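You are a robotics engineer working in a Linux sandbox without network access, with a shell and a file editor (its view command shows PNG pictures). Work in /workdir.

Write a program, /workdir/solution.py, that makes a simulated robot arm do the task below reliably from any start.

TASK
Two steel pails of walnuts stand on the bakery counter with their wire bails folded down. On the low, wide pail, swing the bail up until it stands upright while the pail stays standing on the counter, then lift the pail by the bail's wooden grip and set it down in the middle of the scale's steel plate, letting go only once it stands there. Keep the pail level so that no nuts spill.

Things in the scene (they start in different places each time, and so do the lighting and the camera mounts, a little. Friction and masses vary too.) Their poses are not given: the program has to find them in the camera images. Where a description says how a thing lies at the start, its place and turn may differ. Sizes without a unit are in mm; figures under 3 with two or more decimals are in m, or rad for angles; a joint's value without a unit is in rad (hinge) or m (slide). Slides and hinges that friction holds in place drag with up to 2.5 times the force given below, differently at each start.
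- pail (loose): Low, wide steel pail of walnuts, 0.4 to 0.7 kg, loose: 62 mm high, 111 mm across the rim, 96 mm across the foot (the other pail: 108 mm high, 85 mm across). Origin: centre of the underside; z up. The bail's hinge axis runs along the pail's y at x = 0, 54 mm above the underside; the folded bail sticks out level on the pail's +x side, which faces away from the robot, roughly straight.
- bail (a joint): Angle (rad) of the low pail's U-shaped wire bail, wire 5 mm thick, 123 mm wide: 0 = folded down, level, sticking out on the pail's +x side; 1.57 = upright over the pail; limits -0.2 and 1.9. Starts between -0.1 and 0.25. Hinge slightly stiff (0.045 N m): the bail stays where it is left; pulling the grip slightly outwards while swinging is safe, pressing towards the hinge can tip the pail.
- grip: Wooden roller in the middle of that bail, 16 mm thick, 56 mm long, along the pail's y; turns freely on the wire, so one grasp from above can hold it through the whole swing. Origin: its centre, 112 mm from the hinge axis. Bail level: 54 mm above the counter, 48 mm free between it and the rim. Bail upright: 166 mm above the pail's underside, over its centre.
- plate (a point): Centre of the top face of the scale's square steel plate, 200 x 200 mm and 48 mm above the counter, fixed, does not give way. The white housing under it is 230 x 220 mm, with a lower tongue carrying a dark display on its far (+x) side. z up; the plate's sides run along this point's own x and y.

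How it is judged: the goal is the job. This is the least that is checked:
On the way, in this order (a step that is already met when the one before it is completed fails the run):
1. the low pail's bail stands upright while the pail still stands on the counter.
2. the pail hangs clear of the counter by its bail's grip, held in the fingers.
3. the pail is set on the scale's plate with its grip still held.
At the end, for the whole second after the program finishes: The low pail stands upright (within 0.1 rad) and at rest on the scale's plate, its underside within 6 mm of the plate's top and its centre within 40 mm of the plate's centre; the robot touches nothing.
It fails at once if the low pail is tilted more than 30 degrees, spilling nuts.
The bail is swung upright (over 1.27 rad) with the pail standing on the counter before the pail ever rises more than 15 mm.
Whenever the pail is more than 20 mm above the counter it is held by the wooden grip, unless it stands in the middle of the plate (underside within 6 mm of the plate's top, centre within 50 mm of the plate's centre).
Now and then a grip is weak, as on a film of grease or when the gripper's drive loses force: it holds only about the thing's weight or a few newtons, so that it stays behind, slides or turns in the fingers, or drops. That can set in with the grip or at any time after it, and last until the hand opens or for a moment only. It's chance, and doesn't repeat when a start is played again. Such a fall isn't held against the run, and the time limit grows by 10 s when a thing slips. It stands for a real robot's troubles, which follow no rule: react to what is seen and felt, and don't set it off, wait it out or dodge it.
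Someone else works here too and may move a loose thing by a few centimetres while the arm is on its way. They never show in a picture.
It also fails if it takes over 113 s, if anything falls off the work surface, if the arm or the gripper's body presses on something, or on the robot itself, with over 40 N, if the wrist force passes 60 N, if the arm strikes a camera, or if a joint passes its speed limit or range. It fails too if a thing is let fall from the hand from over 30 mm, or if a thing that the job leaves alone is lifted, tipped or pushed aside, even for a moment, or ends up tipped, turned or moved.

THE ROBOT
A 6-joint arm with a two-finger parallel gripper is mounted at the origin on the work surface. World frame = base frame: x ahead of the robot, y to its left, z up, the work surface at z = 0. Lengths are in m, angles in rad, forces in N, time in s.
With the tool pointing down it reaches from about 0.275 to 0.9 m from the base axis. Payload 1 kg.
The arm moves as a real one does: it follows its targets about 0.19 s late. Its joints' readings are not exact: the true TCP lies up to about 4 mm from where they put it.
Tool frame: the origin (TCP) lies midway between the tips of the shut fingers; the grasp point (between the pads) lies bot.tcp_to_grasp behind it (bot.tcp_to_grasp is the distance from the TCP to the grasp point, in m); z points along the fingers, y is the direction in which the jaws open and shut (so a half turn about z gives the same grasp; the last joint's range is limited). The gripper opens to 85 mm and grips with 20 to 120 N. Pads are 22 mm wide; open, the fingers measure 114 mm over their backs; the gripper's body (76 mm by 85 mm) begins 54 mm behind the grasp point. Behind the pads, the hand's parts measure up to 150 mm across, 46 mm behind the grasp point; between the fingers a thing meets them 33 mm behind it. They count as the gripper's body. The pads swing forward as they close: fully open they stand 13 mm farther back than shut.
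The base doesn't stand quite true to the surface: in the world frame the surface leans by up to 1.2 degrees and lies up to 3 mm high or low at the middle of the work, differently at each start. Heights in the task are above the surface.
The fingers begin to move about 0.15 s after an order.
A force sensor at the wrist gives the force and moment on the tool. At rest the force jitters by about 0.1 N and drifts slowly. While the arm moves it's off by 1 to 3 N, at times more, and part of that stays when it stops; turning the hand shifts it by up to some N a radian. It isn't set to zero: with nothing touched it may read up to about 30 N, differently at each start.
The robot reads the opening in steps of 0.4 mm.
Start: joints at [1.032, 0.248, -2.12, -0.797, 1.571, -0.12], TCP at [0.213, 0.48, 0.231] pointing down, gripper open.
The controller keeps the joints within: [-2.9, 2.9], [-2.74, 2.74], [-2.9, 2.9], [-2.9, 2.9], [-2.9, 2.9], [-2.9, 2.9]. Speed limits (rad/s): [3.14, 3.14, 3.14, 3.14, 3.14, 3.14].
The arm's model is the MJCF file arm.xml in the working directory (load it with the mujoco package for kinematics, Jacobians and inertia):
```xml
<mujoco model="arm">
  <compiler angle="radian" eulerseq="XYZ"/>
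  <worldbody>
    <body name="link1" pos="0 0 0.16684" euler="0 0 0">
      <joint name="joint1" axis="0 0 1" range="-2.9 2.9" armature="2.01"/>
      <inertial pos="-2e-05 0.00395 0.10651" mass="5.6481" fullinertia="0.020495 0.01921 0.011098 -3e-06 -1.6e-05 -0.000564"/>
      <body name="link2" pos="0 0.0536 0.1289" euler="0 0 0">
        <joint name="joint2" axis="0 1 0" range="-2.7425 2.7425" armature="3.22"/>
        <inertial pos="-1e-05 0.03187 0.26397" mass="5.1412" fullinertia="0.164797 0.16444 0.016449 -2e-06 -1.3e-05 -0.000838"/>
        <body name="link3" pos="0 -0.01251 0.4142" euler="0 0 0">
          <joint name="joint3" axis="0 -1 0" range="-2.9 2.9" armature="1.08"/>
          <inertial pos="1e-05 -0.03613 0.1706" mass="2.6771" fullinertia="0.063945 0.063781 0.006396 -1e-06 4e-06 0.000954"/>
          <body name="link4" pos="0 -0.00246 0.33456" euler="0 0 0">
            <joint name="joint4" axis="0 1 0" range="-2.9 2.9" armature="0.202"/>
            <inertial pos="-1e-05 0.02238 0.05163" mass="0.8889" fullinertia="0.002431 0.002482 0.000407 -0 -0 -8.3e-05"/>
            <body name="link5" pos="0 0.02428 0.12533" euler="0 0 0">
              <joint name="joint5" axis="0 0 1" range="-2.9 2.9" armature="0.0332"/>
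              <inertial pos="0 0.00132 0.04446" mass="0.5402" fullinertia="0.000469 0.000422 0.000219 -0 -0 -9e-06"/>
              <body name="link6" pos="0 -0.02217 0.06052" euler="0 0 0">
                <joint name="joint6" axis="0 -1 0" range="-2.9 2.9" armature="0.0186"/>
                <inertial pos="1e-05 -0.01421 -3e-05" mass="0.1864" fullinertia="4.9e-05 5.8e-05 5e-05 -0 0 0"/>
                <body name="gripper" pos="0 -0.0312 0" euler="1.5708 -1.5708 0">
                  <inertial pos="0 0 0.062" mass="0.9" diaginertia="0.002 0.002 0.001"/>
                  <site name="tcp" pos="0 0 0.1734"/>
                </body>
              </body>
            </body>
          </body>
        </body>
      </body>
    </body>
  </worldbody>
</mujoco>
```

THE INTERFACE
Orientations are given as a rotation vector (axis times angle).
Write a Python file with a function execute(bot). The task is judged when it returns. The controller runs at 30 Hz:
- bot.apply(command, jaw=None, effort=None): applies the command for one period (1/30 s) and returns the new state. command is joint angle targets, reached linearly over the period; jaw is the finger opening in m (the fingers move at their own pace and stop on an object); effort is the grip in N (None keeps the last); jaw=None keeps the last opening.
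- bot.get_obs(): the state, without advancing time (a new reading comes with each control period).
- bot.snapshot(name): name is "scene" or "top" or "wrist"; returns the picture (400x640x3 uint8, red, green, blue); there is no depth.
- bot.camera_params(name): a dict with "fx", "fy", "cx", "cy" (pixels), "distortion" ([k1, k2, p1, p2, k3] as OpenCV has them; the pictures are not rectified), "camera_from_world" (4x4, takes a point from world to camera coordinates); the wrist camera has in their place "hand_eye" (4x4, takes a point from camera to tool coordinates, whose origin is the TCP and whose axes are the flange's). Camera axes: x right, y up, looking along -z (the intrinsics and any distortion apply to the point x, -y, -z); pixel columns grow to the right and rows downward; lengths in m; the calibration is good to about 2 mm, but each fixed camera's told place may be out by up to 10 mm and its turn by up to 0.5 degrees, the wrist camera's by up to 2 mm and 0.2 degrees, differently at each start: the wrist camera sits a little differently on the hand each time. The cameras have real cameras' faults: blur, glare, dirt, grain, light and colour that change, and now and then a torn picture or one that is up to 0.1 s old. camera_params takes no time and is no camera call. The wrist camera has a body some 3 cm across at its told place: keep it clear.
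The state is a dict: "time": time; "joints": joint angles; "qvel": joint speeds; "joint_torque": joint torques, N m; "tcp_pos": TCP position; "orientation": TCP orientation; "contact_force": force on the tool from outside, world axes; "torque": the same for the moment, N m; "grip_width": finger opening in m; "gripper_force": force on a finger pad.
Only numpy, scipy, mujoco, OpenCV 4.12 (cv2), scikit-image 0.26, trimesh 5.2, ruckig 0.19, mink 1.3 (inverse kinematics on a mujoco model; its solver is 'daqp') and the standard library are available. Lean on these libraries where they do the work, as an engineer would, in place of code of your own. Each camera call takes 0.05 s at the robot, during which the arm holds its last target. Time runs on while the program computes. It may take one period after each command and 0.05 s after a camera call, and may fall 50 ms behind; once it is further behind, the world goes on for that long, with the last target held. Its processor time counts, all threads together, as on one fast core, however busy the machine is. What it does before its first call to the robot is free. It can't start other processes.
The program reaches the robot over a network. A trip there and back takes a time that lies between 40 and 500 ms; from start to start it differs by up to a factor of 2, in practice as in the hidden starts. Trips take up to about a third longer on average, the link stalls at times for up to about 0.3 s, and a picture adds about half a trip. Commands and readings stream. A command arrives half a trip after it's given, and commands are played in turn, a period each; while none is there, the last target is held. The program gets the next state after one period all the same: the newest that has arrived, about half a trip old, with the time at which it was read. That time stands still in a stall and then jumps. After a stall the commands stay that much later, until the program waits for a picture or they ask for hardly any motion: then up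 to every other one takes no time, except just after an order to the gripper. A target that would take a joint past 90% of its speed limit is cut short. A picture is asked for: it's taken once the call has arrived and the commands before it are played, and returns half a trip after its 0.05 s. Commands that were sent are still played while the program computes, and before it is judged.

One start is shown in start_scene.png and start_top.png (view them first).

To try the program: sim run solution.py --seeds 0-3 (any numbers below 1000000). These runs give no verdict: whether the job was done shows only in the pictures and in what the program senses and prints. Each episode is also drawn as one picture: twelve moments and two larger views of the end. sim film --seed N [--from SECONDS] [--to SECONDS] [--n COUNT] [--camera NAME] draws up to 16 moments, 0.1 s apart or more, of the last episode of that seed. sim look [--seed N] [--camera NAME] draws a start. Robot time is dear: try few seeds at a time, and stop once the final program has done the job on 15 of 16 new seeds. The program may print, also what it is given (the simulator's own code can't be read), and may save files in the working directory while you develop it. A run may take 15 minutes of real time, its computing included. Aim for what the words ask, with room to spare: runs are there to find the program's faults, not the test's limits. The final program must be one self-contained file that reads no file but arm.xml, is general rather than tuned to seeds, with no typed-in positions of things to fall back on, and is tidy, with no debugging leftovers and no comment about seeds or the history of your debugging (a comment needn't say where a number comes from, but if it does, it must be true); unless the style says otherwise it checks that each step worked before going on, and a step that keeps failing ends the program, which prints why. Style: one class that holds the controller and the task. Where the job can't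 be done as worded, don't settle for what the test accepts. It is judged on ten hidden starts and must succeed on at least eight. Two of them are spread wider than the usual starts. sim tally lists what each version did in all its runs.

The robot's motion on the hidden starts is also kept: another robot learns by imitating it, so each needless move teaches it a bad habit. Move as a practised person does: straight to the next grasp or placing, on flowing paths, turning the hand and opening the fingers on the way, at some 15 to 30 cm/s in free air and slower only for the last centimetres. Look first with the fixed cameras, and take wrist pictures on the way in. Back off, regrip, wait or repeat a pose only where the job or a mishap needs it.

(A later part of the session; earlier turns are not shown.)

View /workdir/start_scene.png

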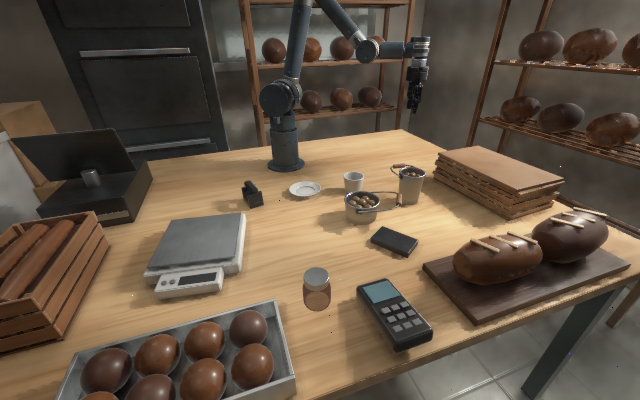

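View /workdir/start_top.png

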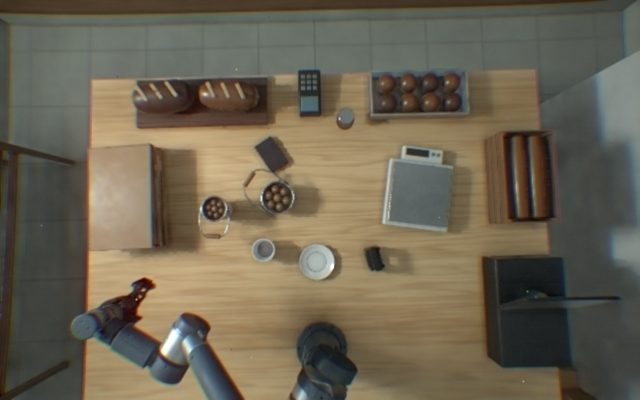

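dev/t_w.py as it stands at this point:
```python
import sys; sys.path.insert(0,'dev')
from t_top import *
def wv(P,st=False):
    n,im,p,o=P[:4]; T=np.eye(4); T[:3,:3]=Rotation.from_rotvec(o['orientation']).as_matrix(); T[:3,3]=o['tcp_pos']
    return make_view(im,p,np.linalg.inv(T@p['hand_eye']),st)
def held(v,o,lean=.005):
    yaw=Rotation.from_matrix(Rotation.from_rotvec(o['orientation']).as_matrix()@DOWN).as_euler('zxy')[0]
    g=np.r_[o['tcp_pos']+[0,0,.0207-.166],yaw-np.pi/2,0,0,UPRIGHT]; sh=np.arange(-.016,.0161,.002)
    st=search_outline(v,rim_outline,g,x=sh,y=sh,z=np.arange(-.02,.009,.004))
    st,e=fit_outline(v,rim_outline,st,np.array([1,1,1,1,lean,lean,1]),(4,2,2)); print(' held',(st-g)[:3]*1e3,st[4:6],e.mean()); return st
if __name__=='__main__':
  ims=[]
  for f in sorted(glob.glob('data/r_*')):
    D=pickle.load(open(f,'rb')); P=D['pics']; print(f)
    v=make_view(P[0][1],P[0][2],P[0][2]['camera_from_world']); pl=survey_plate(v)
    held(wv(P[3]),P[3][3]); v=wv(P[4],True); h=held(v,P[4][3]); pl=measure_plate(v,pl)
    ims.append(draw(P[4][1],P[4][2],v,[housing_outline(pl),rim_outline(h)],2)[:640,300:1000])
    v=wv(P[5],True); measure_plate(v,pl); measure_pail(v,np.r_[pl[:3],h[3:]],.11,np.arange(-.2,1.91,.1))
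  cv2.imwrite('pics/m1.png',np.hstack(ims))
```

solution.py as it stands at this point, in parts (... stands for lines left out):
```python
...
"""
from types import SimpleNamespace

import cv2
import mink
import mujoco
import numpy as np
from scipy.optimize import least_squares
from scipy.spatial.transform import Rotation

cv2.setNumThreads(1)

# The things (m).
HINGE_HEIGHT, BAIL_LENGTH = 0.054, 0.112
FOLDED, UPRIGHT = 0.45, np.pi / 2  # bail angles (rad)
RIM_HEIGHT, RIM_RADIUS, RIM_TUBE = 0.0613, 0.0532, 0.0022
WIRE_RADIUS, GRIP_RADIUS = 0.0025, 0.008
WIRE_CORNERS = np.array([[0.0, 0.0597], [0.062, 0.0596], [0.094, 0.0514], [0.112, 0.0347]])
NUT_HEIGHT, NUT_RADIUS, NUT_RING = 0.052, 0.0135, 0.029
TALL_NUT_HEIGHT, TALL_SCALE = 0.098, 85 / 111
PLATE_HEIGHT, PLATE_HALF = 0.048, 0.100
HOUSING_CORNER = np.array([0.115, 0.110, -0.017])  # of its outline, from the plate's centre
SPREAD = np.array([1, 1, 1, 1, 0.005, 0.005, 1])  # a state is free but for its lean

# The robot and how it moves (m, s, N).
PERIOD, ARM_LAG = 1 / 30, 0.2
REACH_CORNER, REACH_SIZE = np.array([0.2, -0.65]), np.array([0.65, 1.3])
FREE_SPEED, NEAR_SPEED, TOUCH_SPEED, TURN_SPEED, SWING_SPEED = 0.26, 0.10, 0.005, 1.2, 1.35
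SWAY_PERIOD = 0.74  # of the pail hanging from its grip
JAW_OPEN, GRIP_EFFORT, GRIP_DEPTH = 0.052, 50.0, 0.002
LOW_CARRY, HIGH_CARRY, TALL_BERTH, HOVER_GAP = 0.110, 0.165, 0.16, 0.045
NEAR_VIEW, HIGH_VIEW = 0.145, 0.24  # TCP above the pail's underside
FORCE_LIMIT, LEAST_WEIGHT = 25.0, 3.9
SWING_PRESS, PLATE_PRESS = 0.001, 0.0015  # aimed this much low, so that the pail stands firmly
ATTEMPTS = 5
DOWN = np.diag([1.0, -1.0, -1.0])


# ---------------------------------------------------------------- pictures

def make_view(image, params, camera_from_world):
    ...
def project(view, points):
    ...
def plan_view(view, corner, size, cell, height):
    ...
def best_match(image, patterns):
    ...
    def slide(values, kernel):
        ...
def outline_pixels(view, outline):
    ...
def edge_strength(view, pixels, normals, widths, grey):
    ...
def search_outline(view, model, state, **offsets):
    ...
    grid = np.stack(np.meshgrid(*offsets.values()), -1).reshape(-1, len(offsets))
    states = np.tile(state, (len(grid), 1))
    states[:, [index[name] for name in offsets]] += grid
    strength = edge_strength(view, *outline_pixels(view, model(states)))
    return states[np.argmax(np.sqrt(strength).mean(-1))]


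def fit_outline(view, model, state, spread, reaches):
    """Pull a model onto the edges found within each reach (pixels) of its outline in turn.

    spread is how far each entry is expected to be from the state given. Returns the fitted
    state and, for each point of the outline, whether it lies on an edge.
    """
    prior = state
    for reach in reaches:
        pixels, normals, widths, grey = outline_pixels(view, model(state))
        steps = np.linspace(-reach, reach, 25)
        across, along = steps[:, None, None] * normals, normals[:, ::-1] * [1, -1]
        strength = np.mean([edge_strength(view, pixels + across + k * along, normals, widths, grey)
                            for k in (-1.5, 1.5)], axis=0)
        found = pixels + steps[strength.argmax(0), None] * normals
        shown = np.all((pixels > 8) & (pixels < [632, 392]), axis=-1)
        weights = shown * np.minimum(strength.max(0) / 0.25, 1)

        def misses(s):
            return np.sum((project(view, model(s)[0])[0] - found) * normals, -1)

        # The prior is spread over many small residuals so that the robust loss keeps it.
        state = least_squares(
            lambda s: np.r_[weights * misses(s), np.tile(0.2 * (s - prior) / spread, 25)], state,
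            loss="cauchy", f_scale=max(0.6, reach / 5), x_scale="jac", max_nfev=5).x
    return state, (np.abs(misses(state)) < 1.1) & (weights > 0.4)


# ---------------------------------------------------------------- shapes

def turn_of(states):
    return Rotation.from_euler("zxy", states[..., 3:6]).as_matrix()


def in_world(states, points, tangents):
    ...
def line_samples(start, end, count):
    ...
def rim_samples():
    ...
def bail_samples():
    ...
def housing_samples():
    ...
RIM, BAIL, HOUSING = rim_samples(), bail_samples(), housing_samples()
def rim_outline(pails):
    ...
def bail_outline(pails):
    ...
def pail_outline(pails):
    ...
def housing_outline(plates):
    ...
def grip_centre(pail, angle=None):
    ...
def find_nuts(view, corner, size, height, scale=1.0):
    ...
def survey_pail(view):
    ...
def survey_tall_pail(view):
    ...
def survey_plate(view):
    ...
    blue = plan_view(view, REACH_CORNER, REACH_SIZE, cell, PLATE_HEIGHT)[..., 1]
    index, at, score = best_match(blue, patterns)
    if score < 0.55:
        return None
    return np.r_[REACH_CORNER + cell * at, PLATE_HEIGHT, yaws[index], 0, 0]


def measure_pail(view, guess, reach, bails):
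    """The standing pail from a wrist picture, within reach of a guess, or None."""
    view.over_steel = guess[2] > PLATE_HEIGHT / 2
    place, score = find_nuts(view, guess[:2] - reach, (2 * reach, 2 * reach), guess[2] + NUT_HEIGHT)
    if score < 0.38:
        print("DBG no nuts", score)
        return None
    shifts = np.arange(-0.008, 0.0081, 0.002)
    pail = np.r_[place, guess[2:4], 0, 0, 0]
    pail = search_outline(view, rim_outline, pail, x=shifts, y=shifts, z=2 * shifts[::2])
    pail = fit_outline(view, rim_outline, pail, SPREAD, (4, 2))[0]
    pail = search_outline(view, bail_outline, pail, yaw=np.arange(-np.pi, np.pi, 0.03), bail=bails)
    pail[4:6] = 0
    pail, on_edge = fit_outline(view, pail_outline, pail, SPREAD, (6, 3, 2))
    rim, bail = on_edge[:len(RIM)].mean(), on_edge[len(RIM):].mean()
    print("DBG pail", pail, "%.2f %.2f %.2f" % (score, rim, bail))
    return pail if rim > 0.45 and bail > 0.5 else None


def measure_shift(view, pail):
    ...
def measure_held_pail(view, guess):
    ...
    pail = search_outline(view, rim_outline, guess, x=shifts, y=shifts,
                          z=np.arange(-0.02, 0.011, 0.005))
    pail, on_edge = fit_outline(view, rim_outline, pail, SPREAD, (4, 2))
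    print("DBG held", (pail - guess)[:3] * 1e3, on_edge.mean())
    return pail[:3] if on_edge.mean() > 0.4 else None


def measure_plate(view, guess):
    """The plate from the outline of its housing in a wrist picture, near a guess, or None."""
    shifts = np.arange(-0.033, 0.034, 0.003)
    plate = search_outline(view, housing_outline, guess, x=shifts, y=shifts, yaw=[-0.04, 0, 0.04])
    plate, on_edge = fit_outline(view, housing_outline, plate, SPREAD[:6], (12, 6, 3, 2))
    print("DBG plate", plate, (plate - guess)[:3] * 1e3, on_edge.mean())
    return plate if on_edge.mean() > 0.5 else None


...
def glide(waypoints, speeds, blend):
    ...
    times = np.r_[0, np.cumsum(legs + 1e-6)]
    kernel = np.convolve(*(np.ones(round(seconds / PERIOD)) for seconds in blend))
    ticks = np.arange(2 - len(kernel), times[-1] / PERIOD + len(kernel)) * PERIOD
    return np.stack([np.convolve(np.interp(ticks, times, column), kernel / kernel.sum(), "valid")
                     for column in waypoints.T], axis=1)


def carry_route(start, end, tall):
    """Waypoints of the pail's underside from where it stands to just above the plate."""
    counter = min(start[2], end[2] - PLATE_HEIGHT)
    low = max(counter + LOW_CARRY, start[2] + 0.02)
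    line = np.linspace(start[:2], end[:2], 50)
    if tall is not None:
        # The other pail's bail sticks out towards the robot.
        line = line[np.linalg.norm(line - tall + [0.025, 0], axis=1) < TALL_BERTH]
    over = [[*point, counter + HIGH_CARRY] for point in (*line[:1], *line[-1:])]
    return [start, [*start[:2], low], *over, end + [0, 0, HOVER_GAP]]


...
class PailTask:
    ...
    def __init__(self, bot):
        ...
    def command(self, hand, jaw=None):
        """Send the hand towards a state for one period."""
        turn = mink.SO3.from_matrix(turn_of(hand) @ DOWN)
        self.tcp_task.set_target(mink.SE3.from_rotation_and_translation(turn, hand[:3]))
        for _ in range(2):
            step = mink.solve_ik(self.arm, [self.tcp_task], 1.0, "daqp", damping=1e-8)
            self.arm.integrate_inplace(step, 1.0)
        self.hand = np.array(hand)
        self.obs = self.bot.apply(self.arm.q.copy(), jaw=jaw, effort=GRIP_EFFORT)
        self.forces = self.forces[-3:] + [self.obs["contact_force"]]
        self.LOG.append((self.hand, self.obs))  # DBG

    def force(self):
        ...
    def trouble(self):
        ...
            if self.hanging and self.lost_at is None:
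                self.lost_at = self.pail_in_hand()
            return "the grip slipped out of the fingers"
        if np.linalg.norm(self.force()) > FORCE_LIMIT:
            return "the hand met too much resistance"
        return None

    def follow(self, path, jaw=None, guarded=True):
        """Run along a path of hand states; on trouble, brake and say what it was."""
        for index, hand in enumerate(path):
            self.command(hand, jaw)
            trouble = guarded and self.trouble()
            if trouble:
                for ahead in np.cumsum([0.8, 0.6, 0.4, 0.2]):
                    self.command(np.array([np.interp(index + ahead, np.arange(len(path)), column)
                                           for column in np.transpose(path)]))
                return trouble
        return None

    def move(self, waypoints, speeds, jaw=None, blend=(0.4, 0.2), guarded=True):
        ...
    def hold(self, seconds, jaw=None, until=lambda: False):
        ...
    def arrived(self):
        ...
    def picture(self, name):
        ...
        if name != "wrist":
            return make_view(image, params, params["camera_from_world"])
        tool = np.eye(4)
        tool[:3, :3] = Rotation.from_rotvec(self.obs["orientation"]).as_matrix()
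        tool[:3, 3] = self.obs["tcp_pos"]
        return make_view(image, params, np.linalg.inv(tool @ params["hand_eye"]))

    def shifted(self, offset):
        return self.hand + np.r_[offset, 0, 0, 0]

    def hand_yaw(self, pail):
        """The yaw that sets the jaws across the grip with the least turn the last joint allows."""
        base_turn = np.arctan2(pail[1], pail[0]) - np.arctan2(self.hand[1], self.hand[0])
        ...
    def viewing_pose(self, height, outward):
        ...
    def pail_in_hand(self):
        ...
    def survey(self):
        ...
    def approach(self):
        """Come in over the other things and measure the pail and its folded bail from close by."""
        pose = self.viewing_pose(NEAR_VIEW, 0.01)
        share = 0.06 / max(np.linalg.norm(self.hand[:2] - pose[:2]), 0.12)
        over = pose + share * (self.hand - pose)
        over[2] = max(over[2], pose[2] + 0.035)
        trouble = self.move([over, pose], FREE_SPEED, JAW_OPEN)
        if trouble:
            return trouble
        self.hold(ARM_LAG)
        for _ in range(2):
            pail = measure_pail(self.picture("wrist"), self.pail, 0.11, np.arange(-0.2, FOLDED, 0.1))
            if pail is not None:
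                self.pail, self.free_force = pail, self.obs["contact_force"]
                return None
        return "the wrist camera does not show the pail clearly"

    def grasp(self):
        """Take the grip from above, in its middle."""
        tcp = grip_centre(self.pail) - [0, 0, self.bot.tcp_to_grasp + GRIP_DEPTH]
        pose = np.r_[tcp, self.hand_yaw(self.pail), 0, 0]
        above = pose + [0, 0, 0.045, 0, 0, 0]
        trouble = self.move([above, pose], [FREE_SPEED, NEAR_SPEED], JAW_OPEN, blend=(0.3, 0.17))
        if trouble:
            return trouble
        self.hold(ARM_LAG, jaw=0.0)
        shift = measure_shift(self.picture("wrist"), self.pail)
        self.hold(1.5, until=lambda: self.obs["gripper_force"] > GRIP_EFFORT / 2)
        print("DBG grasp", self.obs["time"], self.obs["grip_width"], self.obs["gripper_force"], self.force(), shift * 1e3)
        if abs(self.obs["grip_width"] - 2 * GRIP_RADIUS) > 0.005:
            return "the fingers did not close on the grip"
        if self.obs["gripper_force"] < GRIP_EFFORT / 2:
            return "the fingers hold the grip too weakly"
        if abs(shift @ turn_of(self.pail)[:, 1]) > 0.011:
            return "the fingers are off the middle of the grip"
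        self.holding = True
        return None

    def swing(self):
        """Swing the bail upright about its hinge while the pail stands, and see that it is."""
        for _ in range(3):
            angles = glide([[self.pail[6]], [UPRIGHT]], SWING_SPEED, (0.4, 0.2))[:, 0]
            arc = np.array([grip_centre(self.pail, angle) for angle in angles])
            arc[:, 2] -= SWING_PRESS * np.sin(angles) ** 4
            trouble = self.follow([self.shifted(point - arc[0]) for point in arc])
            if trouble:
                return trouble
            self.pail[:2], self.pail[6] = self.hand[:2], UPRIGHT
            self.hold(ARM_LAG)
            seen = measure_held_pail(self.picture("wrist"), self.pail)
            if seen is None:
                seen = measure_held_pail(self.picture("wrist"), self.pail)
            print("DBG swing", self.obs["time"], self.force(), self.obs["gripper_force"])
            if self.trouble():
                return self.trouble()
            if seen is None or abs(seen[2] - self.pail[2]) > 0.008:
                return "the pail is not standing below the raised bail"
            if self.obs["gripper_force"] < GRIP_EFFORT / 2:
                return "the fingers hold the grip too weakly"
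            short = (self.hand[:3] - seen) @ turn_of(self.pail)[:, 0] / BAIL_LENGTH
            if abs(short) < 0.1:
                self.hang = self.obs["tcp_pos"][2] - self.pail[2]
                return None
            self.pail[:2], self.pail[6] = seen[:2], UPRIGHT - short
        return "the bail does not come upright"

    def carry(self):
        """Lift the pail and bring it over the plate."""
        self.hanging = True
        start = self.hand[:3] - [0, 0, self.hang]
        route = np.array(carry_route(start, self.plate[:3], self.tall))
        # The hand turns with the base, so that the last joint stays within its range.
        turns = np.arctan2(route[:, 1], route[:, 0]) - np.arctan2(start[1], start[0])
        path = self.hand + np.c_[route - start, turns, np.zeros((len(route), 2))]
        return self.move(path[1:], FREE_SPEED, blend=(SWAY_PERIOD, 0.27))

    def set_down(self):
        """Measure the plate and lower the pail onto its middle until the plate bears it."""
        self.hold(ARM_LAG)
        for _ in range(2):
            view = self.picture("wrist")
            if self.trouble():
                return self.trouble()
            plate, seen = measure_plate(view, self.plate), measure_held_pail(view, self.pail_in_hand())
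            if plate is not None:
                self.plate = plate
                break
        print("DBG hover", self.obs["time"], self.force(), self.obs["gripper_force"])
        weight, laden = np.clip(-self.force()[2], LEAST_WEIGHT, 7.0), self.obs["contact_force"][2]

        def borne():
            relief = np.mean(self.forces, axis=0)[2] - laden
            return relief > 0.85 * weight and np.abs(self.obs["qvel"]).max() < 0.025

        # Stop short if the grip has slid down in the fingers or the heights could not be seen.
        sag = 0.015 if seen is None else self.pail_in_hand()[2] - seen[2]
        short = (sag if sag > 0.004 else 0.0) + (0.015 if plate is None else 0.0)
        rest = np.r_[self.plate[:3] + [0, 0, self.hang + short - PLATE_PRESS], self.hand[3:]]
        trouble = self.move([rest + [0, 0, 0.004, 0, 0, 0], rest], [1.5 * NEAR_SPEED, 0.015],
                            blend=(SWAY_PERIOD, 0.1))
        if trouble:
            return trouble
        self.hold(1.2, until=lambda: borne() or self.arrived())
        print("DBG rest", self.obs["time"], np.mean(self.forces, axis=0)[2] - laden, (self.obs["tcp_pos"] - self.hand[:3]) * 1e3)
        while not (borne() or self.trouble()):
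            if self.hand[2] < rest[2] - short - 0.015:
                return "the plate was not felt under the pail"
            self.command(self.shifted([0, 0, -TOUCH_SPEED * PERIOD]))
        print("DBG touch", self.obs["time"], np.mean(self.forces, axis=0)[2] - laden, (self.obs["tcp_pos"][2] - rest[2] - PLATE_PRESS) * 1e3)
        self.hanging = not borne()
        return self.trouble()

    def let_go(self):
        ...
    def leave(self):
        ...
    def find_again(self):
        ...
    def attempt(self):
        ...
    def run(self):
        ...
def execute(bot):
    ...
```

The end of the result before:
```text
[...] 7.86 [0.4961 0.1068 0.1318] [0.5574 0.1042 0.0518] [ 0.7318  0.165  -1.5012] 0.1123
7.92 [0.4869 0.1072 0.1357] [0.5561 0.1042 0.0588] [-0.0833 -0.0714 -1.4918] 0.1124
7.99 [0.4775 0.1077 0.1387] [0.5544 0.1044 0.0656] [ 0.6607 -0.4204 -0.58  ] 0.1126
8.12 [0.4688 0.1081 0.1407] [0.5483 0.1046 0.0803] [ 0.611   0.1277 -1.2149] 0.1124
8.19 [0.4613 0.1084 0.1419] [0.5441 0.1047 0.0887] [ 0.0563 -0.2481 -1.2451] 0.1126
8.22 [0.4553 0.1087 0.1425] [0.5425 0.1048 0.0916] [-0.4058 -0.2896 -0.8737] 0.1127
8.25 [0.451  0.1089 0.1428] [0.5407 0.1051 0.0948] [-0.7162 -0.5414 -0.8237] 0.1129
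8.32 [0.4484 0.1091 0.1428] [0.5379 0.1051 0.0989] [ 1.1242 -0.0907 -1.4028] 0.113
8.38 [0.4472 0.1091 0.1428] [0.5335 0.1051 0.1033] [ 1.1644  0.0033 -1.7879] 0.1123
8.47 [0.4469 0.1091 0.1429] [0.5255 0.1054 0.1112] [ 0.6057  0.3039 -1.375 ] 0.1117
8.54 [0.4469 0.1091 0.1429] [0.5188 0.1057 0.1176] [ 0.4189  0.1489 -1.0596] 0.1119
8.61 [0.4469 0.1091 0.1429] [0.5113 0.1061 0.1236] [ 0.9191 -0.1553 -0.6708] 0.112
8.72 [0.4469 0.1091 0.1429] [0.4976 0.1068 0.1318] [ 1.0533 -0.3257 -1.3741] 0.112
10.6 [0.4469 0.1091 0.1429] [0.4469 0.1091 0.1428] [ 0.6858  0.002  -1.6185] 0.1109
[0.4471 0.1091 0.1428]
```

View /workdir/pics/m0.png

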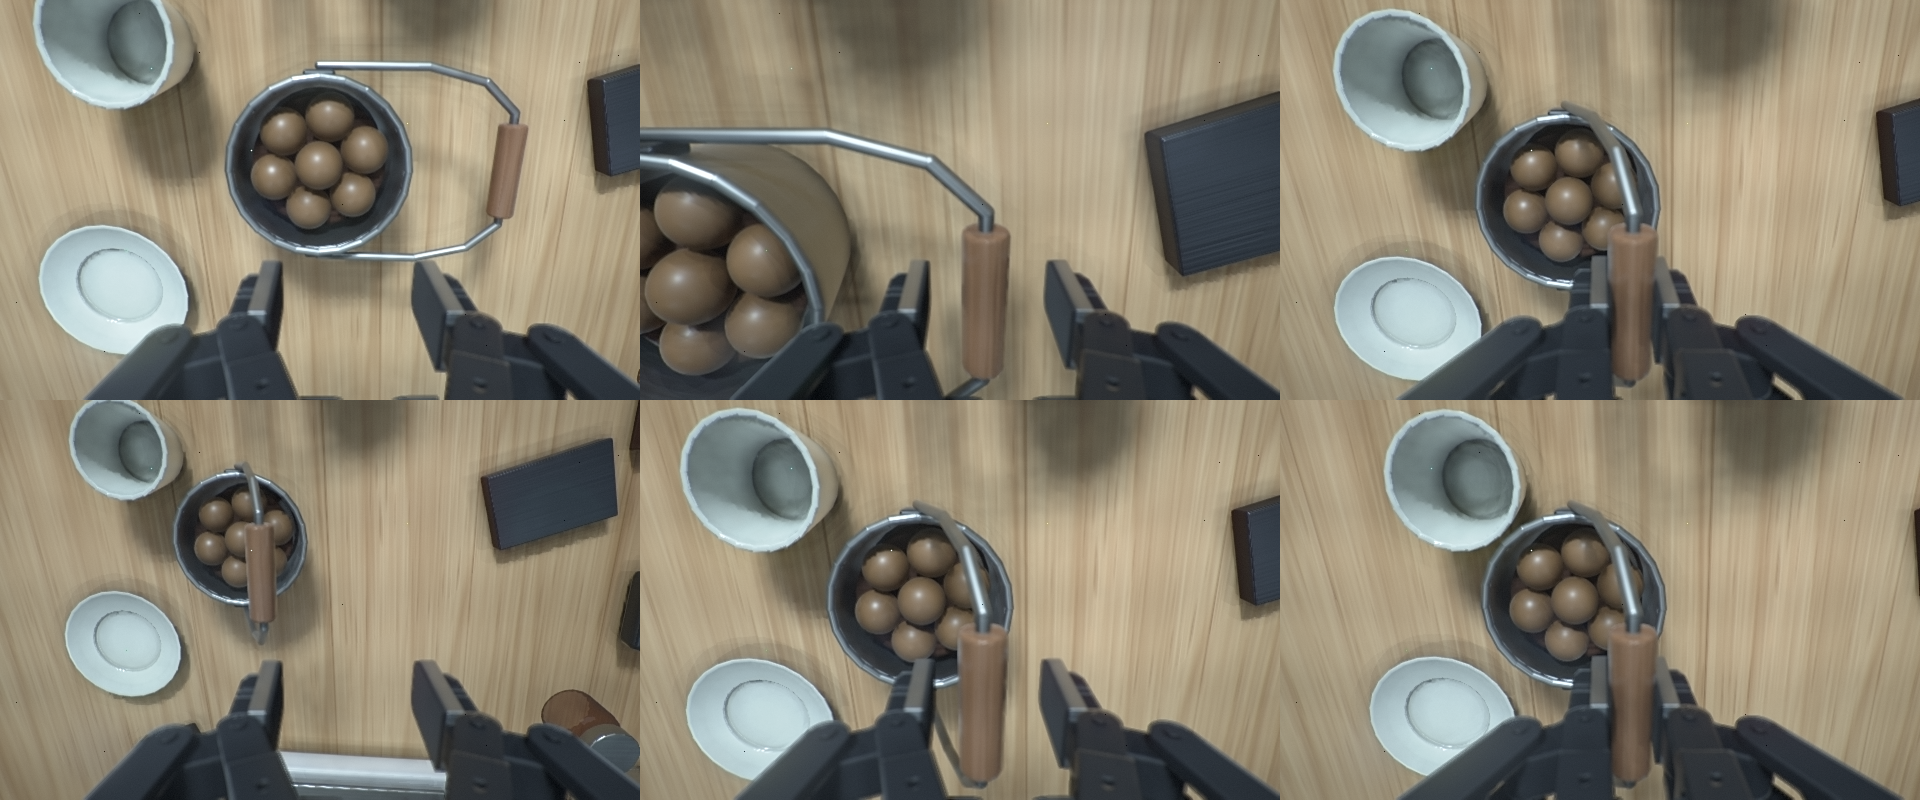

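```bash
cd /workdir; cat > dev/sw.py <<'E'
import sys; sys.path.insert(0,'.')
import mujoco, numpy as np, itertools
from solution import glide
from multiprocessing import Pool
def model(mu,m,tau):
    return mujoco.MjModel.from_xml_string(f'''<mujoco><option timestep="0.001" cone="elliptic" impratio="10" integrator="implicitfast" noslip_iterations="2"/><worldbody><geom type="plane" size="1 1 1" friction="{mu}"/>
<body><joint type="slide" axis="1 0 0"/><joint type="slide" axis="0 0 1"/><joint type="hinge" axis="0 -1 0"/><inertial pos="0 0 .028" mass="{m-.03}" diaginertia="5e-4 5e-4 6e-4"/>
<geom type="box" size=".047 .02 .01" pos="0 0 .01" friction="{mu}" solref=".005 1"/>
<body pos="0 0 .054"><joint axis="0 -1 0" frictionloss="{tau}" solreffriction=".004 1" solimpfriction=".99 .999 .001" armature="1e-4"/><inertial pos=".08 0 0" mass=".03" diaginertia="5e-5 5e-5 5e-5"/><site name="g" pos=".112 0 0"/></body></body></worldbody></mujoco>''')
def run(mu,m,tau,ez,ex,prof,a0=.08,K=4000,w=1.35):
    M=model(mu,m,tau); d=mujoco.MjData(M); d.qpos[3]=a0; mujoco.mj_forward(M,d); g0=d.site_xpos[0].copy()
    ae=a0+ez/.112; A=glide([[ae],[np.pi/2]],w,(.4,.2))[:,0]; A=np.r_[A,[A[-1]]*10]
    r=.112+prof(A); X=r*np.cos(A)+ex*np.sin(2*A); Z=r*np.sin(A); X-=X[0]; Z-=Z[0]; t=np.arange(len(A))/30
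    T=np.arange(0,t[-1],.001); P=np.c_[np.interp(T,t,X),0*T,np.interp(T,t,Z)]+g0; prev=g0.copy(); F=tl=sl=0; pp=P[0]
    for p in P:
        g=d.site_xpos[0].copy(); f=K*(p-g)+12*((p-pp)-(g-prev))/.001; prev=g; pp=p; d.qfrc_applied[:]=0
        mujoco.mj_applyFT(M,d,f,np.zeros(3),g,2,d.qfrc_applied); mujoco.mj_step(M,d); F=max(F,np.linalg.norm(f)); tl=max(tl,abs(d.qpos[2])); sl=max(sl,abs(d.qpos[0]))
    return d.qpos[3]-np.pi/2,sl*1e3,np.degrees(tl),F
ss=lambda A,a,b:(lambda u:u*u*(3-2*u))(np.clip((A-a)/(b-a),0,1))
PR={'cur':lambda A:-.001*np.sin(A)**4,'0':lambda A:0*A,
 'p2 .9-1.3':lambda A:-.002*ss(A,.9,1.3),'p3 1.0-1.4':lambda A:-.003*ss(A,1.,1.4),'p3 1.2-1.5':lambda A:-.003*ss(A,1.2,1.5),
 'o2,p2 1-1.4':lambda A:.002*ss(A,.3,.9)-.004*ss(A,1.,1.4),'o2,p2 1.15-1.45':lambda A:.002*ss(A,.3,.9)-.004*ss(A,1.15,1.45),'o3,p2 1.1-1.5':lambda A:.003*ss(A,.3,.9)-.005*ss(A,1.1,1.5),'o2':lambda A:.002*ss(A,.3,.9)}
C=list(itertools.product([(.3,.41,.11),(.45,.41,.11),(.8,.41,.11),(.3,.55,.08),(.6,.7,.05)],[.002,0,-.002]))
def job(k): return np.array([run(*c,e,0,PR[k]) for c,e in C])
if __name__=='__main__':
    np.set_printoptions(precision=2,suppress=True,linewidth=220,formatter={'float':lambda x:'%6.2f'%x})
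    for k,R in zip(PR,Pool(4).map(job,PR)): print(k); print(R.T)
E
time python dev/sw.py
```

```text
cur
[[ -1.00  -0.80  -0.50  -1.44  -0.81  -0.02  -1.50  -1.32  -0.02  -0.04  -0.00  -0.00  -0.00  -0.00   0.00]
 [ 36.33  34.28  27.05  21.43   9.23   1.03  18.04  46.77   0.77   3.52   0.04   0.74   0.08   0.02   0.14]
 [ 25.19  18.52  10.33  48.59  27.03   7.13  52.46  58.01   7.89   0.06   0.03   0.30   0.04   0.02   0.02]
 [  2.67   2.32   2.50  17.41  41.52   6.26  17.30  44.21   7.14  11.66   4.17   3.47  11.94   4.14   4.08]]
0
[[ -0.98  -0.10  -0.55  -1.41  -0.00  -0.02  -1.45  -0.00  -0.02  -0.02  -0.00  -0.01  -0.00  -0.00   0.00]
 [ 34.63  10.19  25.56  20.43   0.10   4.53  18.05   0.09   4.59   1.89   0.02   3.04   0.06   0.01   2.40]
 [ 24.96   4.71  12.22  47.87   3.18   8.59  50.65   3.63   9.75   0.03   0.03   1.59   0.03   0.01   0.82]
 [  2.92   1.44   2.55  18.83   3.30   6.66  18.61   3.83   7.93   7.92   1.17   4.33   8.01   0.91   6.38]]
p2 .9-1.3
[[ -0.98  -0.11  -0.10  -1.41  -0.02  -0.00  -1.52  -0.00   0.01  -0.07  -0.00   0.01  -0.00  -0.00   0.01]
 [ 38.75  12.19  10.17  25.17   2.40   1.39  19.35   0.06   1.23   7.01   0.06   1.43   0.07   0.02   0.76]
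 [ 23.38   2.76   4.27  45.62   2.61   4.23  52.71   3.05   5.77   0.06   0.04   0.03   0.04   0.02   0.02]
 [  2.49   5.41   2.55  19.01   7.90   5.06  19.55   8.09   7.43  14.88   8.06   2.84  15.87   8.11   4.20]]
p3 1.0-1.4
[[ -0.98  -0.13  -0.46  -1.38  -0.02  -0.02  -1.54  -0.00   0.01  -0.08  -0.00   0.01  -0.00  -0.00   0.01]
 [ 40.50  13.60  30.57  28.24   1.88   2.18  20.53   0.08   1.30   7.88   0.04   1.69   0.07   0.02   0.99]
 [ 22.66   3.17   7.75  43.31   3.09   6.36  53.06   3.53   7.33   0.07   0.04   0.03   0.04   0.02   0.02]
 [  2.48   8.60   2.57  18.80  11.81   7.13  20.53  11.94   9.84  18.55  11.97   5.47  19.81  12.02   5.00]]
p3 1.2-1.5
[[ -0.98  -0.13  -0.51  -1.49  -0.00   0.01  -1.52  -0.00   0.01  -0.02  -0.00   0.02  -0.00  -0.00   0.01]
 [ 40.50  13.53  31.45  23.54   0.10   1.43  21.38   0.09   1.35   1.90   0.03   2.47   0.07   0.02   1.48]
 [ 22.66   4.57   9.35  49.61   3.18   8.58  52.09   3.63   9.70   0.04   0.03   0.03   0.03   0.02   0.02]
 [  3.23   8.63   3.12  20.48  11.89   7.89  20.48  11.90  10.00  19.65  11.95   4.84  19.81  11.99   5.02]]
o2,p2 1-1.4
[[ -0.12  -0.32  -0.38  -0.02  -0.03   0.01  -0.00   0.02   0.04  -0.00   0.02   0.05  -0.00   0.01   0.05]
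 [ 11.95  28.03  26.24   1.53   2.58   4.83   0.03   2.13   4.75   0.20   2.35   5.89   0.03   1.65   5.08]
 [  1.72   5.44   7.87   2.18   5.83   7.54   2.17   6.49   7.90   0.04   0.03   0.03   0.03   0.02   0.02]
 [ 13.08   2.70   2.98  15.67   7.88   8.33  15.73  10.10   9.79  15.82   9.54   4.22  15.87   9.11   4.50]]
o2,p2 1.15-1.45
[[ -0.06  -0.44  -0.43  -0.00  -0.01   0.04  -0.00   0.02   0.04  -0.00   0.02   0.07  -0.00   0.02   0.06]
 [  6.40  31.85  27.59   0.07   2.17   4.84   0.06   2.19   4.84   0.20   2.79   8.16   0.02   1.89   7.08]
 [  2.37   7.40   9.08   2.97   8.16  10.28   2.94   8.80  10.59   0.04   0.03   0.03   0.02   0.02   0.02]
 [ 14.95   2.55   3.19  15.72   9.33  11.15  15.73  11.32  11.84  15.82   9.26   3.91  15.88   8.91   5.15]]
o3,p2 1.1-1.5
[[ -0.14  -0.39  -0.30  -0.02   0.01   0.06   0.01   0.03   0.06   0.01   0.04   0.09   0.01   0.04   0.08]
 [ 14.21  30.51  22.28   1.47   3.88   7.30   1.41   3.87   6.55   1.52   5.08  10.25   0.93   4.22   9.21]
 [  4.12   7.20   8.90   5.37   8.36  10.12   6.39   8.98  11.01   0.03   0.02   0.03   0.02   0.02   0.02]
 [ 12.01   2.78   3.57  15.68   9.59  10.35  16.02  11.20  11.90  16.14   9.26   3.74  16.05   9.09   5.01]]
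o2
[[ -0.04  -0.54  -0.48  -0.00  -0.02  -0.06  -0.00  -0.02  -0.06  -0.00  -0.01  -0.02  -0.00   0.00   0.03]
 [  3.61  25.06  19.92   0.07   5.04   7.98   0.06   4.71   8.29   0.20   3.50  11.01   0.01   2.70  15.91]
 [  2.66  11.82  13.67   2.97   8.35  11.11   2.94   9.07  11.65   0.03   1.60   4.39   0.02   0.82   4.29]
 [  2.36   2.55   3.23   2.96   6.54   7.15   2.94   7.41   7.66   2.46   4.38   5.75   2.36   6.41   6.62]]

real	0m2.107s
user	0m5.383s
sys	0m0.117s
```

```bash
cd /workdir; cat > dev/sw2.py <<'E'
from sw import *
rng=np.random.default_rng(0)
def cases(n,seed):
    r=np.random.default_rng(seed); return [(r.uniform(.27,.8),r.uniform(.4,.5),r.uniform(.085,.1125),r.normal(-.0003,.0012),r.normal(0,.0004),r.uniform(-.1,.25),r.uniform(3000,5500)) for _ in range(n)]
def ev(x,C):
    out=[]
    for mu,m,tau,ez,ex,a0,K in C:
        prof=lambda A:1e-3*(np.interp(A,[.7,.95,1.2,1.4,1.571],x)*np.clip((A-A[0])/(.7-A[0]),0,1))
        out.append(run(mu,m,tau,ez,ex,prof,a0,K))
    return np.array(out)
def cost(R): return np.mean(np.abs(R[:,0])*30+R[:,1]*.2+R[:,2]*.3+np.maximum(R[:,2]-12,0)+np.maximum(R[:,3]-8,0)*.25)
def job(a): return cost(ev(a[0],cases(40,a[1])))
if __name__=='__main__':
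    np.set_printoptions(precision=2,suppress=True,linewidth=200)
    mu=np.array([2,1.5,0,-2,-2.]); sd=np.ones(5)*1.2; P=Pool(4)
    for it in range(10):
        X=mu+sd*rng.normal(size=(32,5)); c=np.array(P.map(job,[(x,it) for x in X])); E=X[np.argsort(c)[:8]]; mu=E.mean(0); sd=.6*sd+.4*E.std(0)+.03; print(mu,sd,np.sort(c)[:8].mean())
    R=ev(mu,cases(200,99)); print(np.percentile(abs(R),[50,80,95,100],axis=0))
E
cd dev; time PYTHONPATH=.. python sw2.py
```

```text
Traceback (most recent call last):
  File "/workdir/dev/sw2.py", line 1, in <module>
    from sw import *
  File "/workdir/dev/sw.py", line 3, in <module>
    from solution import glide
  File "/workdir/solution.py", line 12, in <module>
    import cv2
ModuleNotFoundError: No module named 'cv2'

real	0m0.273s
user	0m0.480s
sys	0m0.042s
```

```bash
cd /workdir; time python dev/sw2.py
```

```text
[ 1.74  1.62  0.02 -1.6  -1.5 ] [0.99 1.05 1.03 1.04 1.05] 1.7968912302407332
[ 1.56  0.82 -0.77 -1.47 -1.16] [0.75 0.92 0.92 0.98 0.88] 1.3030212221503232
[ 1.46  0.16 -0.6  -1.3  -1.07] [0.59 0.78 0.8  0.89 0.77] 1.1313377889651965
[ 0.89  0.11 -0.56 -0.94 -0.65] [0.5  0.6  0.8  0.82 0.65] 0.7183456096770806
[ 0.93  0.28 -0.72 -1.15 -0.52] [0.45 0.52 0.65 0.66 0.61] 0.721225022796369
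[ 0.82  0.59 -0.88 -0.83 -0.55] [0.37 0.44 0.56 0.53 0.48] 3.9304706031987138
[ 1.24  0.39 -0.72 -0.8  -0.83] [0.36 0.42 0.53 0.5  0.48] 0.8948030140296942
[ 1.15  0.37 -0.67 -0.66 -0.79] [0.31 0.4  0.48 0.46 0.47] 0.6280979674180229
[ 1.26  0.04 -0.39 -0.6  -0.79] [0.26 0.45 0.5  0.44 0.35] 0.9906861767827781
[ 1.06  0.06 -0.38 -0.74 -0.88] [0.25 0.42 0.4  0.43 0.31] 0.6289484796449782
[[ 0.01  0.93  0.04  3.32]
 [ 0.01  1.77  0.07  7.24]
 [ 0.02  2.69  1.49 10.5 ]
 [ 0.75 11.78 23.84 55.43]]

real	1m53.083s
user	6m53.626s
sys	0m0.998s
```

```bash
cd /workdir; python - <<'E'
s=open('solution.py').read()
a=s.index("def fit_outline"); b=s.index("# ---------------------------------------------------------------- shapes")
s=s[:a]+'''def match_edges(view, outline, reach):
    """The best edge within reach (pixels) across each outline point: pixel, normal, weight."""
    pixels, normals, widths, grey = outline_pixels(view, outline)
    steps = np.linspace(-reach, reach, 25)
    across, along = steps[:, None, None] * normals, normals[:, ::-1] * [1, -1]
    strength = np.mean([edge_strength(view, pixels + across + k * along, normals, widths, grey)
                        for k in (-1.5, 1.5)], axis=0)
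    shown = np.all((pixels > 8) & (pixels < [632, 392]), axis=-1)
    return (pixels + steps[strength.argmax(0), None] * normals, normals,
            shown * np.minimum(strength.max(0) / 0.25, 1))


def fit_outline(views, model, state, reaches):
    """Pull a model onto the edges found within each reach of its outline in turn.

    Returns the fitted state and, for each point of the outline, whether it lies on an edge.
    """
    for reach in reaches:
        matches = [match_edges(view, model(state), reach) for view in views]
        found, normals, weights = (np.concatenate(parts) for parts in zip(*matches))

        def misses(s):
            points = model(s)[0]
            pixels = np.concatenate([project(view, points)[0] for view in views])
            return np.sum((pixels - found) * normals, -1)

        # Over so short a pull the misses are linear in the state. Stray edges are weighted down.
        miss, slopes = misses(state), approx_fprime(state, misses, 1e-6)
        upright = np.eye(len(state))[4:6] / LEAN_SPREAD
        step = np.zeros_like(state)
        for scale in np.geomspace(reach, 0.6, 8):
            trust = weights / np.hypot(1, (miss + slopes @ step) / scale)
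            step = -np.linalg.lstsq(np.vstack([trust[:, None] * slopes, upright]),
                                    np.r_[trust * miss, upright @ state], rcond=1e-6)[0]
        state = state + step
    return state, (np.abs(misses(state)) < 1.1) & (weights > 0.4)


'''+s[b:]
s=s.replace("import least_squares","import approx_fprime").replace("SPREAD = np.array([1, 1, 1, 1, 0.005, 0.005, 1])  # a state is free but for its lean","LEAN_SPREAD = 0.005  # rad of lean that a fit counts like a miss of one pixel")
s=s.replace("fit_outline(view, ","fit_outline([view], ").replace(" SPREAD, ("," (").replace(" SPREAD[:6], ("," (").replace("    pail[4:6] = 0\n","")
open('solution.py','w').write(s)
E
cat > dev/t_mv.py <<'E'
import sys; sys.path.insert(0,'dev')
from t_w import *
import io,contextlib
for f in sorted(glob.glob('old/r_*')+glob.glob('data/r_*')):
    D=pickle.load(open(f,'rb')); P=D['pics']; L=D['log']
    g=survey_pail(make_view(P[0][1],P[0][2],P[0][2]['camera_from_world']))
    k=[i for i,p in enumerate(P) if p[3]['tcp_pos'][2]<.08]; 
    k=[i for i in k if P[i+1][3]['grip_width']<.02][0]
    v1,v2=wv(P[k-1]),wv(P[k]); t=time.process_time()
    with contextlib.redirect_stdout(io.StringIO()): a=measure_pail(v1,g,.11,np.arange(-.2,.45,.1))
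    t=time.process_time()-t
    b,e=fit_outline([v1,v2],pail_outline,a,(6,3,2))
    o=P[k+1][3]; F=o['contact_force'][2]-P[k][3]['contact_force'][2]
    rise=o['tcp_pos'][2]-P[k][3]['tcp_pos'][2]
    pr=lambda s:(grip_centre(s,UPRIGHT)-grip_centre(s))[2]
    print(f,'w %.3f a %.3f rise-pred: single %.1f multi %.1f  F %.1f  dz %.1f'%(P[k][3]['grip_width'],a[6],(rise-pr(a))*1e3,(rise-pr(b))*1e3,F,(o['tcp_pos'][2]-L[P[k+1][4]-1][0][2])*1e3),e.reshape(2,-1).mean(1).round(2),round(t,2))
E
python dev/t_mv.py
cat > dev/sw3.py <<'E'
from sw2 import *
X=[[1.1,.1,-.4,-.7,-.9],[1.6,.8,-.4,-1,-1],[2,1,-.6,-1.4,-1.2],[2.5,1.2,-.6,-1.4,-1.2],[2,1.6,0,-1.2,-1.2],[3,1.5,-.5,-1.2,-1.2],[2,.5,-1,-1.5,-1],[2.5,2,0,-2,-1.5]]
def job(x): return ev(x,cases(500,7))
if __name__=='__main__':
    for x,R in zip(X,Pool(4).map(job,X)): print(x,'short>.1: %d  slide>10: %d tilt>8: %d tilt>15: %d F>15: %d'%((abs(R[:,0])>.1).sum(),(R[:,1]>10).sum(),(R[:,2]>8).sum(),(R[:,2]>15).sum(),(R[:,3]>15).sum()))
E
python dev/sw3.py
```

```text
[1.1, 0.1, -0.4, -0.7, -0.9] short>.1: 4  slide>10: 3 tilt>8: 4 tilt>15: 3 F>15: 4
[1.6, 0.8, -0.4, -1, -1] short>.1: 1  slide>10: 1 tilt>8: 2 tilt>15: 0 F>15: 4
[2, 1, -0.6, -1.4, -1.2] short>.1: 1  slide>10: 1 tilt>8: 1 tilt>15: 0 F>15: 12
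[2.5, 1.2, -0.6, -1.4, -1.2] short>.1: 1  slide>10: 2 tilt>8: 1 tilt>15: 0 F>15: 13
[2, 1.6, 0, -1.2, -1.2] short>.1: 1  slide>10: 1 tilt>8: 2 tilt>15: 0 F>15: 9
[3, 1.5, -0.5, -1.2, -1.2] short>.1: 1  slide>10: 1 tilt>8: 1 tilt>15: 0 F>15: 12
[2, 0.5, -1, -1.5, -1] short>.1: 2  slide>10: 3 tilt>8: 1 tilt>15: 0 F>15: 13
[2.5, 2, 0, -2, -1.5] short>.1: 1  slide>10: 1 tilt>8: 2 tilt>15: 0 F>15: 36
Traceback (most recent call last):
  File "/workdir/dev/t_mv.py", line 9, in <module>
    v1,v2=wv(P[k-1]),wv(P[k]); t=time.process_time()
          ~~^^^^^^^^
  File "/workdir/dev/t_w.py", line 5, in wv
    return make_view(im,p,np.linalg.inv(T@p['hand_eye']),st)
TypeError: make_view() takes 3 positional arguments but 4 were given
```

```bash
cd /workdir; sed -i "s/p\['hand_eye'\]),st)/p['hand_eye']))/" dev/t_w.py; python dev/t_mv.py
```

```text
data/r_0.49_-0.30.pkl w 0.014 a 0.116 rise-pred: single -0.9 multi -0.8  F 1.1  dz 0.4 [0.7  0.15] 0.06
data/r_0.50_-0.26.pkl w 0.014 a 0.078 rise-pred: single -1.7 multi -3.3  F -1.2  dz -0.0 [0.46 0.25] 0.06
data/r_0.57_-0.23.pkl w 0.018 a 0.062 rise-pred: single -0.7 multi -2.4  F 5.9  dz 0.4 [0.78 0.25] 0.06
data/r_0.57_-0.38.pkl w 0.014 a 0.170 rise-pred: single -0.9 multi 1.0  F -1.0  dz -0.5 [0.53 0.3 ] 0.06
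old/r_0.48_-0.45.pkl w 0.020 a 0.149 rise-pred: single 0.6 multi 5.8  F 0.0  dz 0.0 [0.48 0.22] 0.06
old/r_0.50_-0.25.pkl w 0.014 a 0.004 rise-pred: single -0.4 multi -1.2  F -0.8  dz -0.3 [0.64 0.17] 0.06
old/r_0.51_-0.28.pkl w 0.014 a 0.116 rise-pred: single -1.2 multi 2.4  F -6.3  dz -1.2 [0.47 0.35] 0.06
old/r_0.51_-0.34.pkl w 0.014 a -0.077 rise-pred: single 1.5 multi 0.6  F 10.3  dz 1.7 [0.86 0.16] 0.06
old/r_0.51_-0.39.pkl w 0.014 a 0.154 rise-pred: single -0.5 multi -2.8  F -3.4  dz -0.3 [0.64 0.25] 0.06
old/r_0.56_-0.34.pkl w 0.014 a -0.014 rise-pred: single -1.4 multi -2.9  F -1.7  dz -0.4 [0.66 0.31] 0.06
old/r_0.57_-0.30.pkl w 0.014 a -0.062 rise-pred: single -0.0 multi -1.4  F -5.9  dz -0.5 [0.65 0.14] 0.06
```

```bash
cd /workdir; python - <<'E'
s=open('solution.py').read()
s=s.replace("def fit_outline(views,","def fit_outline(view,").replace("fit_outline([view], ","fit_outline(view, ")
s=s.replace('''        matches = [match_edges(view, model(state), reach) for view in views]
        found, normals, weights = (np.concatenate(parts) for parts in zip(*matches))

        def misses(s):
            points = model(s)[0]
            pixels = np.concatenate([project(view, points)[0] for view in views])
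            return np.sum((pixels - found) * normals, -1)
''','''        found, normals, weights = match_edges(view, model(state), reach)

        def misses(s):
            return np.sum((project(view, model(s)[0])[0] - found) * normals, -1)
''')
a=s.index("def measure_pail"); b=s.index("def measure_plate")
s=s[:a]+'''def measure_rim(view, guess, reach):
    """A pail placed by its rim in a wrist picture, within reach of a guess, or None."""
    view.over_steel = guess[2] > PLATE_HEIGHT / 2
    place, score = find_nuts(view, guess[:2] - reach, (2 * reach, 2 * reach), guess[2] + NUT_HEIGHT)
    if score < 0.35:
        print("DBG no nuts", score)
        return None
    shifts = np.arange(-0.008, 0.0081, 0.002)
    pail = search_outline(view, rim_outline, np.r_[place, guess[2:4], 0, 0, guess[6]],
                          x=shifts, y=shifts, z=np.arange(-0.02, 0.016, 0.005))
    pail, on_edge = fit_outline(view, rim_outline, pail, (4, 2))
    print("DBG rim", ((pail - guess)[:3] * 1e3).round(1), "%.2f %.2f" % (score, on_edge.mean()))
    return pail if on_edge.mean() > 0.4 else None


def measure_pail(view, guess, reach, bails):
    """The standing pail with its bail at one of the given angles or between them, or None."""
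    pail = measure_rim(view, np.r_[guess[:6], 0], reach)
    if pail is None:
        return None
    pail = search_outline(view, bail_outline, pail, yaw=np.arange(-np.pi, np.pi, 0.03), bail=bails)
    pail, on_edge = fit_outline(view, pail_outline, pail, (6, 3, 2))
    print("DBG pail", pail, "%.2f %.2f" % (on_edge[:len(RIM)].mean(), on_edge[len(RIM):].mean()))
    return pail if on_edge[len(RIM):].mean() > 0.5 else None


def measure_shift(view, pail):
    """How far the pail, seen in part from the gripping pose, is from where it was."""
    shifts = np.arange(-0.036, 0.0361, 0.002)
    return (search_outline(view, pail_outline, pail, x=shifts, y=shifts) - pail)[:3]


'''+s[b:]
s=s.replace("def carry_route",'''def swing_arc(pail):
    """The grip's displacement, one sample a period, as the bail is swung upright.

    A light pail with a stiff hinge tips if the low bail is pushed towards it, and is dragged
    along if the high bail takes its weight. So the arc first pulls a little, then presses.
    """
    angles = glide([[pail[6]], [UPRIGHT]], SWING_SPEED, (0.4, 0.2))[:, 0]
    grips = np.array([grip_centre(pail, angle) for angle in angles])
    outward = (grips - pail[:3] - [0, 0, HINGE_HEIGHT]) / BAIL_LENGTH
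    pull = np.interp(angles, [0.7, 0.95, 1.2, 1.4], [0.0018, 0.0009, -0.0005, -0.0011])
    onset = np.minimum(np.arange(len(angles)) * PERIOD / 0.45, 1)
    return grips - grips[0] + (onset * pull)[:, None] * outward


def carry_route''')
a=s.index("    def swing(self)"); b=s.index("    def carry(self)")
s=s[:a]+'''    def swing(self):
        """Swing the bail upright about its hinge while the pail stands, and see that it is."""
        for _ in range(3):
            trouble = self.follow([self.shifted(offset) for offset in swing_arc(self.pail)])
            if trouble:
                return trouble
            self.pail[:2], self.pail[6] = self.hand[:2], UPRIGHT
            self.hold(ARM_LAG)
            seen = self.look(lambda view: measure_rim(view, self.pail, 0.11))
            print("DBG swing", self.obs["time"], self.force(), self.obs["gripper_force"])
            if self.trouble() or self.weak_grip():
                return self.trouble() or self.weak_grip()
            if seen is None or abs(seen[2] - self.pail[2]) > 0.012:
                return "the pail is not standing below the raised bail"
            short = (self.hand - seen[:6])[:3] @ turn_of(self.pail)[:, 0] / BAIL_LENGTH
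            if abs(short) < 0.1:
                self.hang = self.obs["tcp_pos"][2] - self.pail[2]
                return None
            # The pail has come along with the bail: put its weight back on its foot and go on.
            self.pail[6] = np.arccos(short)
            if self.force()[2] < 0:
                drop = BAIL_LENGTH * (1 - np.sin(self.pail[6])) + 0.0005
                self.move([self.shifted([0, 0, -drop])], NEAR_SPEED, blend=(0.2, 0.1))
        return "the bail does not come upright"

'''+s[b:]
s=s.replace("(self.hand - seen[:6])[:3] @","(self.hand[:3] - seen[:3]) @")
s=s.replace('''        for _ in range(2):
            pail = measure_pail(self.picture("wrist"), self.pail, 0.11, np.arange(-0.2, FOLDED, 0.1))
            if pail is not None:
                self.pail, self.free_force = pail, self.obs["contact_force"]
                return None
        return "the wrist camera does not show the pail clearly"
''','''        bails = np.arange(-0.2, FOLDED, 0.1)
        pail = self.look(lambda view: measure_pail(view, self.pail, 0.12, bails))
        if pail is None:
            return "the wrist camera does not show the pail clearly"
        self.pail, self.free_force = pail, self.obs["contact_force"]
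        return None
''')
s=s.replace('''    def shifted(self''','''    def look(self, measure):
        """Measure something in a wrist picture, or in a second if the first is spoilt."""
        result = measure(self.picture("wrist"))
        return measure(self.picture("wrist")) if result is None else result

    def shifted(self''')
s=s.replace('''    def follow(self''','''    def weak_grip(self):
        if self.obs["gripper_force"] < GRIP_EFFORT / 2:
            return "the fingers hold the grip too weakly"
        return None

    def follow(self''')
s=s.replace('''        if self.obs["gripper_force"] < GRIP_EFFORT / 2:
            return "the fingers hold the grip too weakly"
        if abs(shift''','''        if abs(shift''').replace('''        self.holding = True
        return None''','''        self.holding = True
        return self.weak_grip()''').replace('until=lambda: self.obs["gripper_force"] > GRIP_EFFORT / 2','until=lambda: not self.weak_grip()')
s=s.replace("            plate, seen = measure_plate(view, self.plate), measure_held_pail(view, self.pail_in_hand())\n","            plate = measure_plate(view, self.plate)\n            seen = measure_rim(view, self.pail_in_hand(), 0.09)\n")
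s=s.replace("SWING_PRESS, PLATE_PRESS = 0.001, 0.0015  # aimed this much low, so that the pail stands firmly","PLATE_PRESS = 0.0015  # the pail is aimed this much low, so that it comes to stand firmly")
open('solution.py','w').write(s)
E
cat > dev/t_rim.py <<'E'
import sys; sys.path.insert(0,'dev')
from t_w import *
for f in sorted(glob.glob('old/r_*')+glob.glob('data/r_*')):
    D=pickle.load(open(f,'rb')); P=D['pics']; print(f)
    for p in P[2:]:
        o=p[3]
        if o['grip_width']<.02 and o['tcp_pos'][2]>.12 and o['contact_force'] is not None:
            t=time.process_time(); measure_rim(wv(p),np.r_[o['tcp_pos']-[0,0,.1453],0,0,0,UPRIGHT],.11)
print(time.process_time()-t)
E
python dev/t_rim.py
```

```text
data/r_0.49_-0.30.pkl
DBG rim [0.1 2.4 3. ] 0.59 0.68
DBG rim [ 0.3 -3.4  0.8] 0.62 0.73
DBG rim [-0.1 -3.6  2.4] 0.58 0.68
DBG rim [ 5.1 -4.4  1.1] 0.58 0.70
data/r_0.50_-0.26.pkl
DBG rim [-29.9   4.4   3.2] 0.53 0.62
DBG rim [-29.    4.4   3.9] 0.53 0.53
DBG rim [-33.9   5.2   6.1] 0.51 0.58
DBG rim [-26.2   4.6   2.9] 0.54 0.60
DBG rim [-26.    4.4   3.2] 0.55 0.58
DBG rim [-30.6   3.5   5.9] 0.51 0.60
DBG rim [-20.2   2.2   3.6] 0.54 0.63
DBG rim [-6.7  1.4  2.5] 0.57 0.72
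DBG rim [0.5 1.5 1.6] 0.62 0.72
DBG rim [-11.8  12.9   0.6] 0.58 0.63
DBG rim [-6.3  7.1  0.7] 0.56 0.57
DBG rim [ 2.3 -2.1 -2.7] 0.63 0.52
data/r_0.57_-0.23.pkl
DBG rim [0.7 2.6 2.3] 0.57 0.62
DBG rim [ 1.7  0.4 -3.5] 0.54 0.60
data/r_0.57_-0.38.pkl
DBG rim [ 2.3 -0.9  2.8] 0.54 0.70
DBG rim [-3.3 -2.1 -2.2] 0.58 0.65
old/r_0.48_-0.45.pkl
DBG rim [2.4 0.9 0.3] 0.57 0.70
DBG rim [ 2.1 -7.  -1.1] 0.63 0.65
old/r_0.50_-0.25.pkl
DBG rim [ 3.  -0.3  2. ] 0.54 0.73
DBG rim [-1.2 -5.4 -0.7] 0.61 0.67
old/r_0.51_-0.28.pkl
DBG rim [3.4 1.2 2.5] 0.55 0.73
DBG rim [ 2.5 -2.1  1.5] 0.62 0.67
old/r_0.51_-0.34.pkl
DBG rim [-2.1  2.9  1. ] 0.57 0.63
DBG rim [ 1.  -4.8 -0.4] 0.62 0.75
old/r_0.51_-0.39.pkl
DBG rim [-1.1  2.8  1.3] 0.61 0.70
DBG rim [0.8 2.3 0.2] 0.59 0.67
old/r_0.56_-0.34.pkl
DBG rim [-1.   3.5  1.3] 0.61 0.60
DBG rim [-0.2  2.8  0.5] 0.54 0.60
old/r_0.57_-0.30.pkl
DBG rim [ 4.  -0.5  2.7] 0.59 0.75
DBG rim [ 1.8 -2.3  0.2] 0.60 0.70
0.04233092699999963
```

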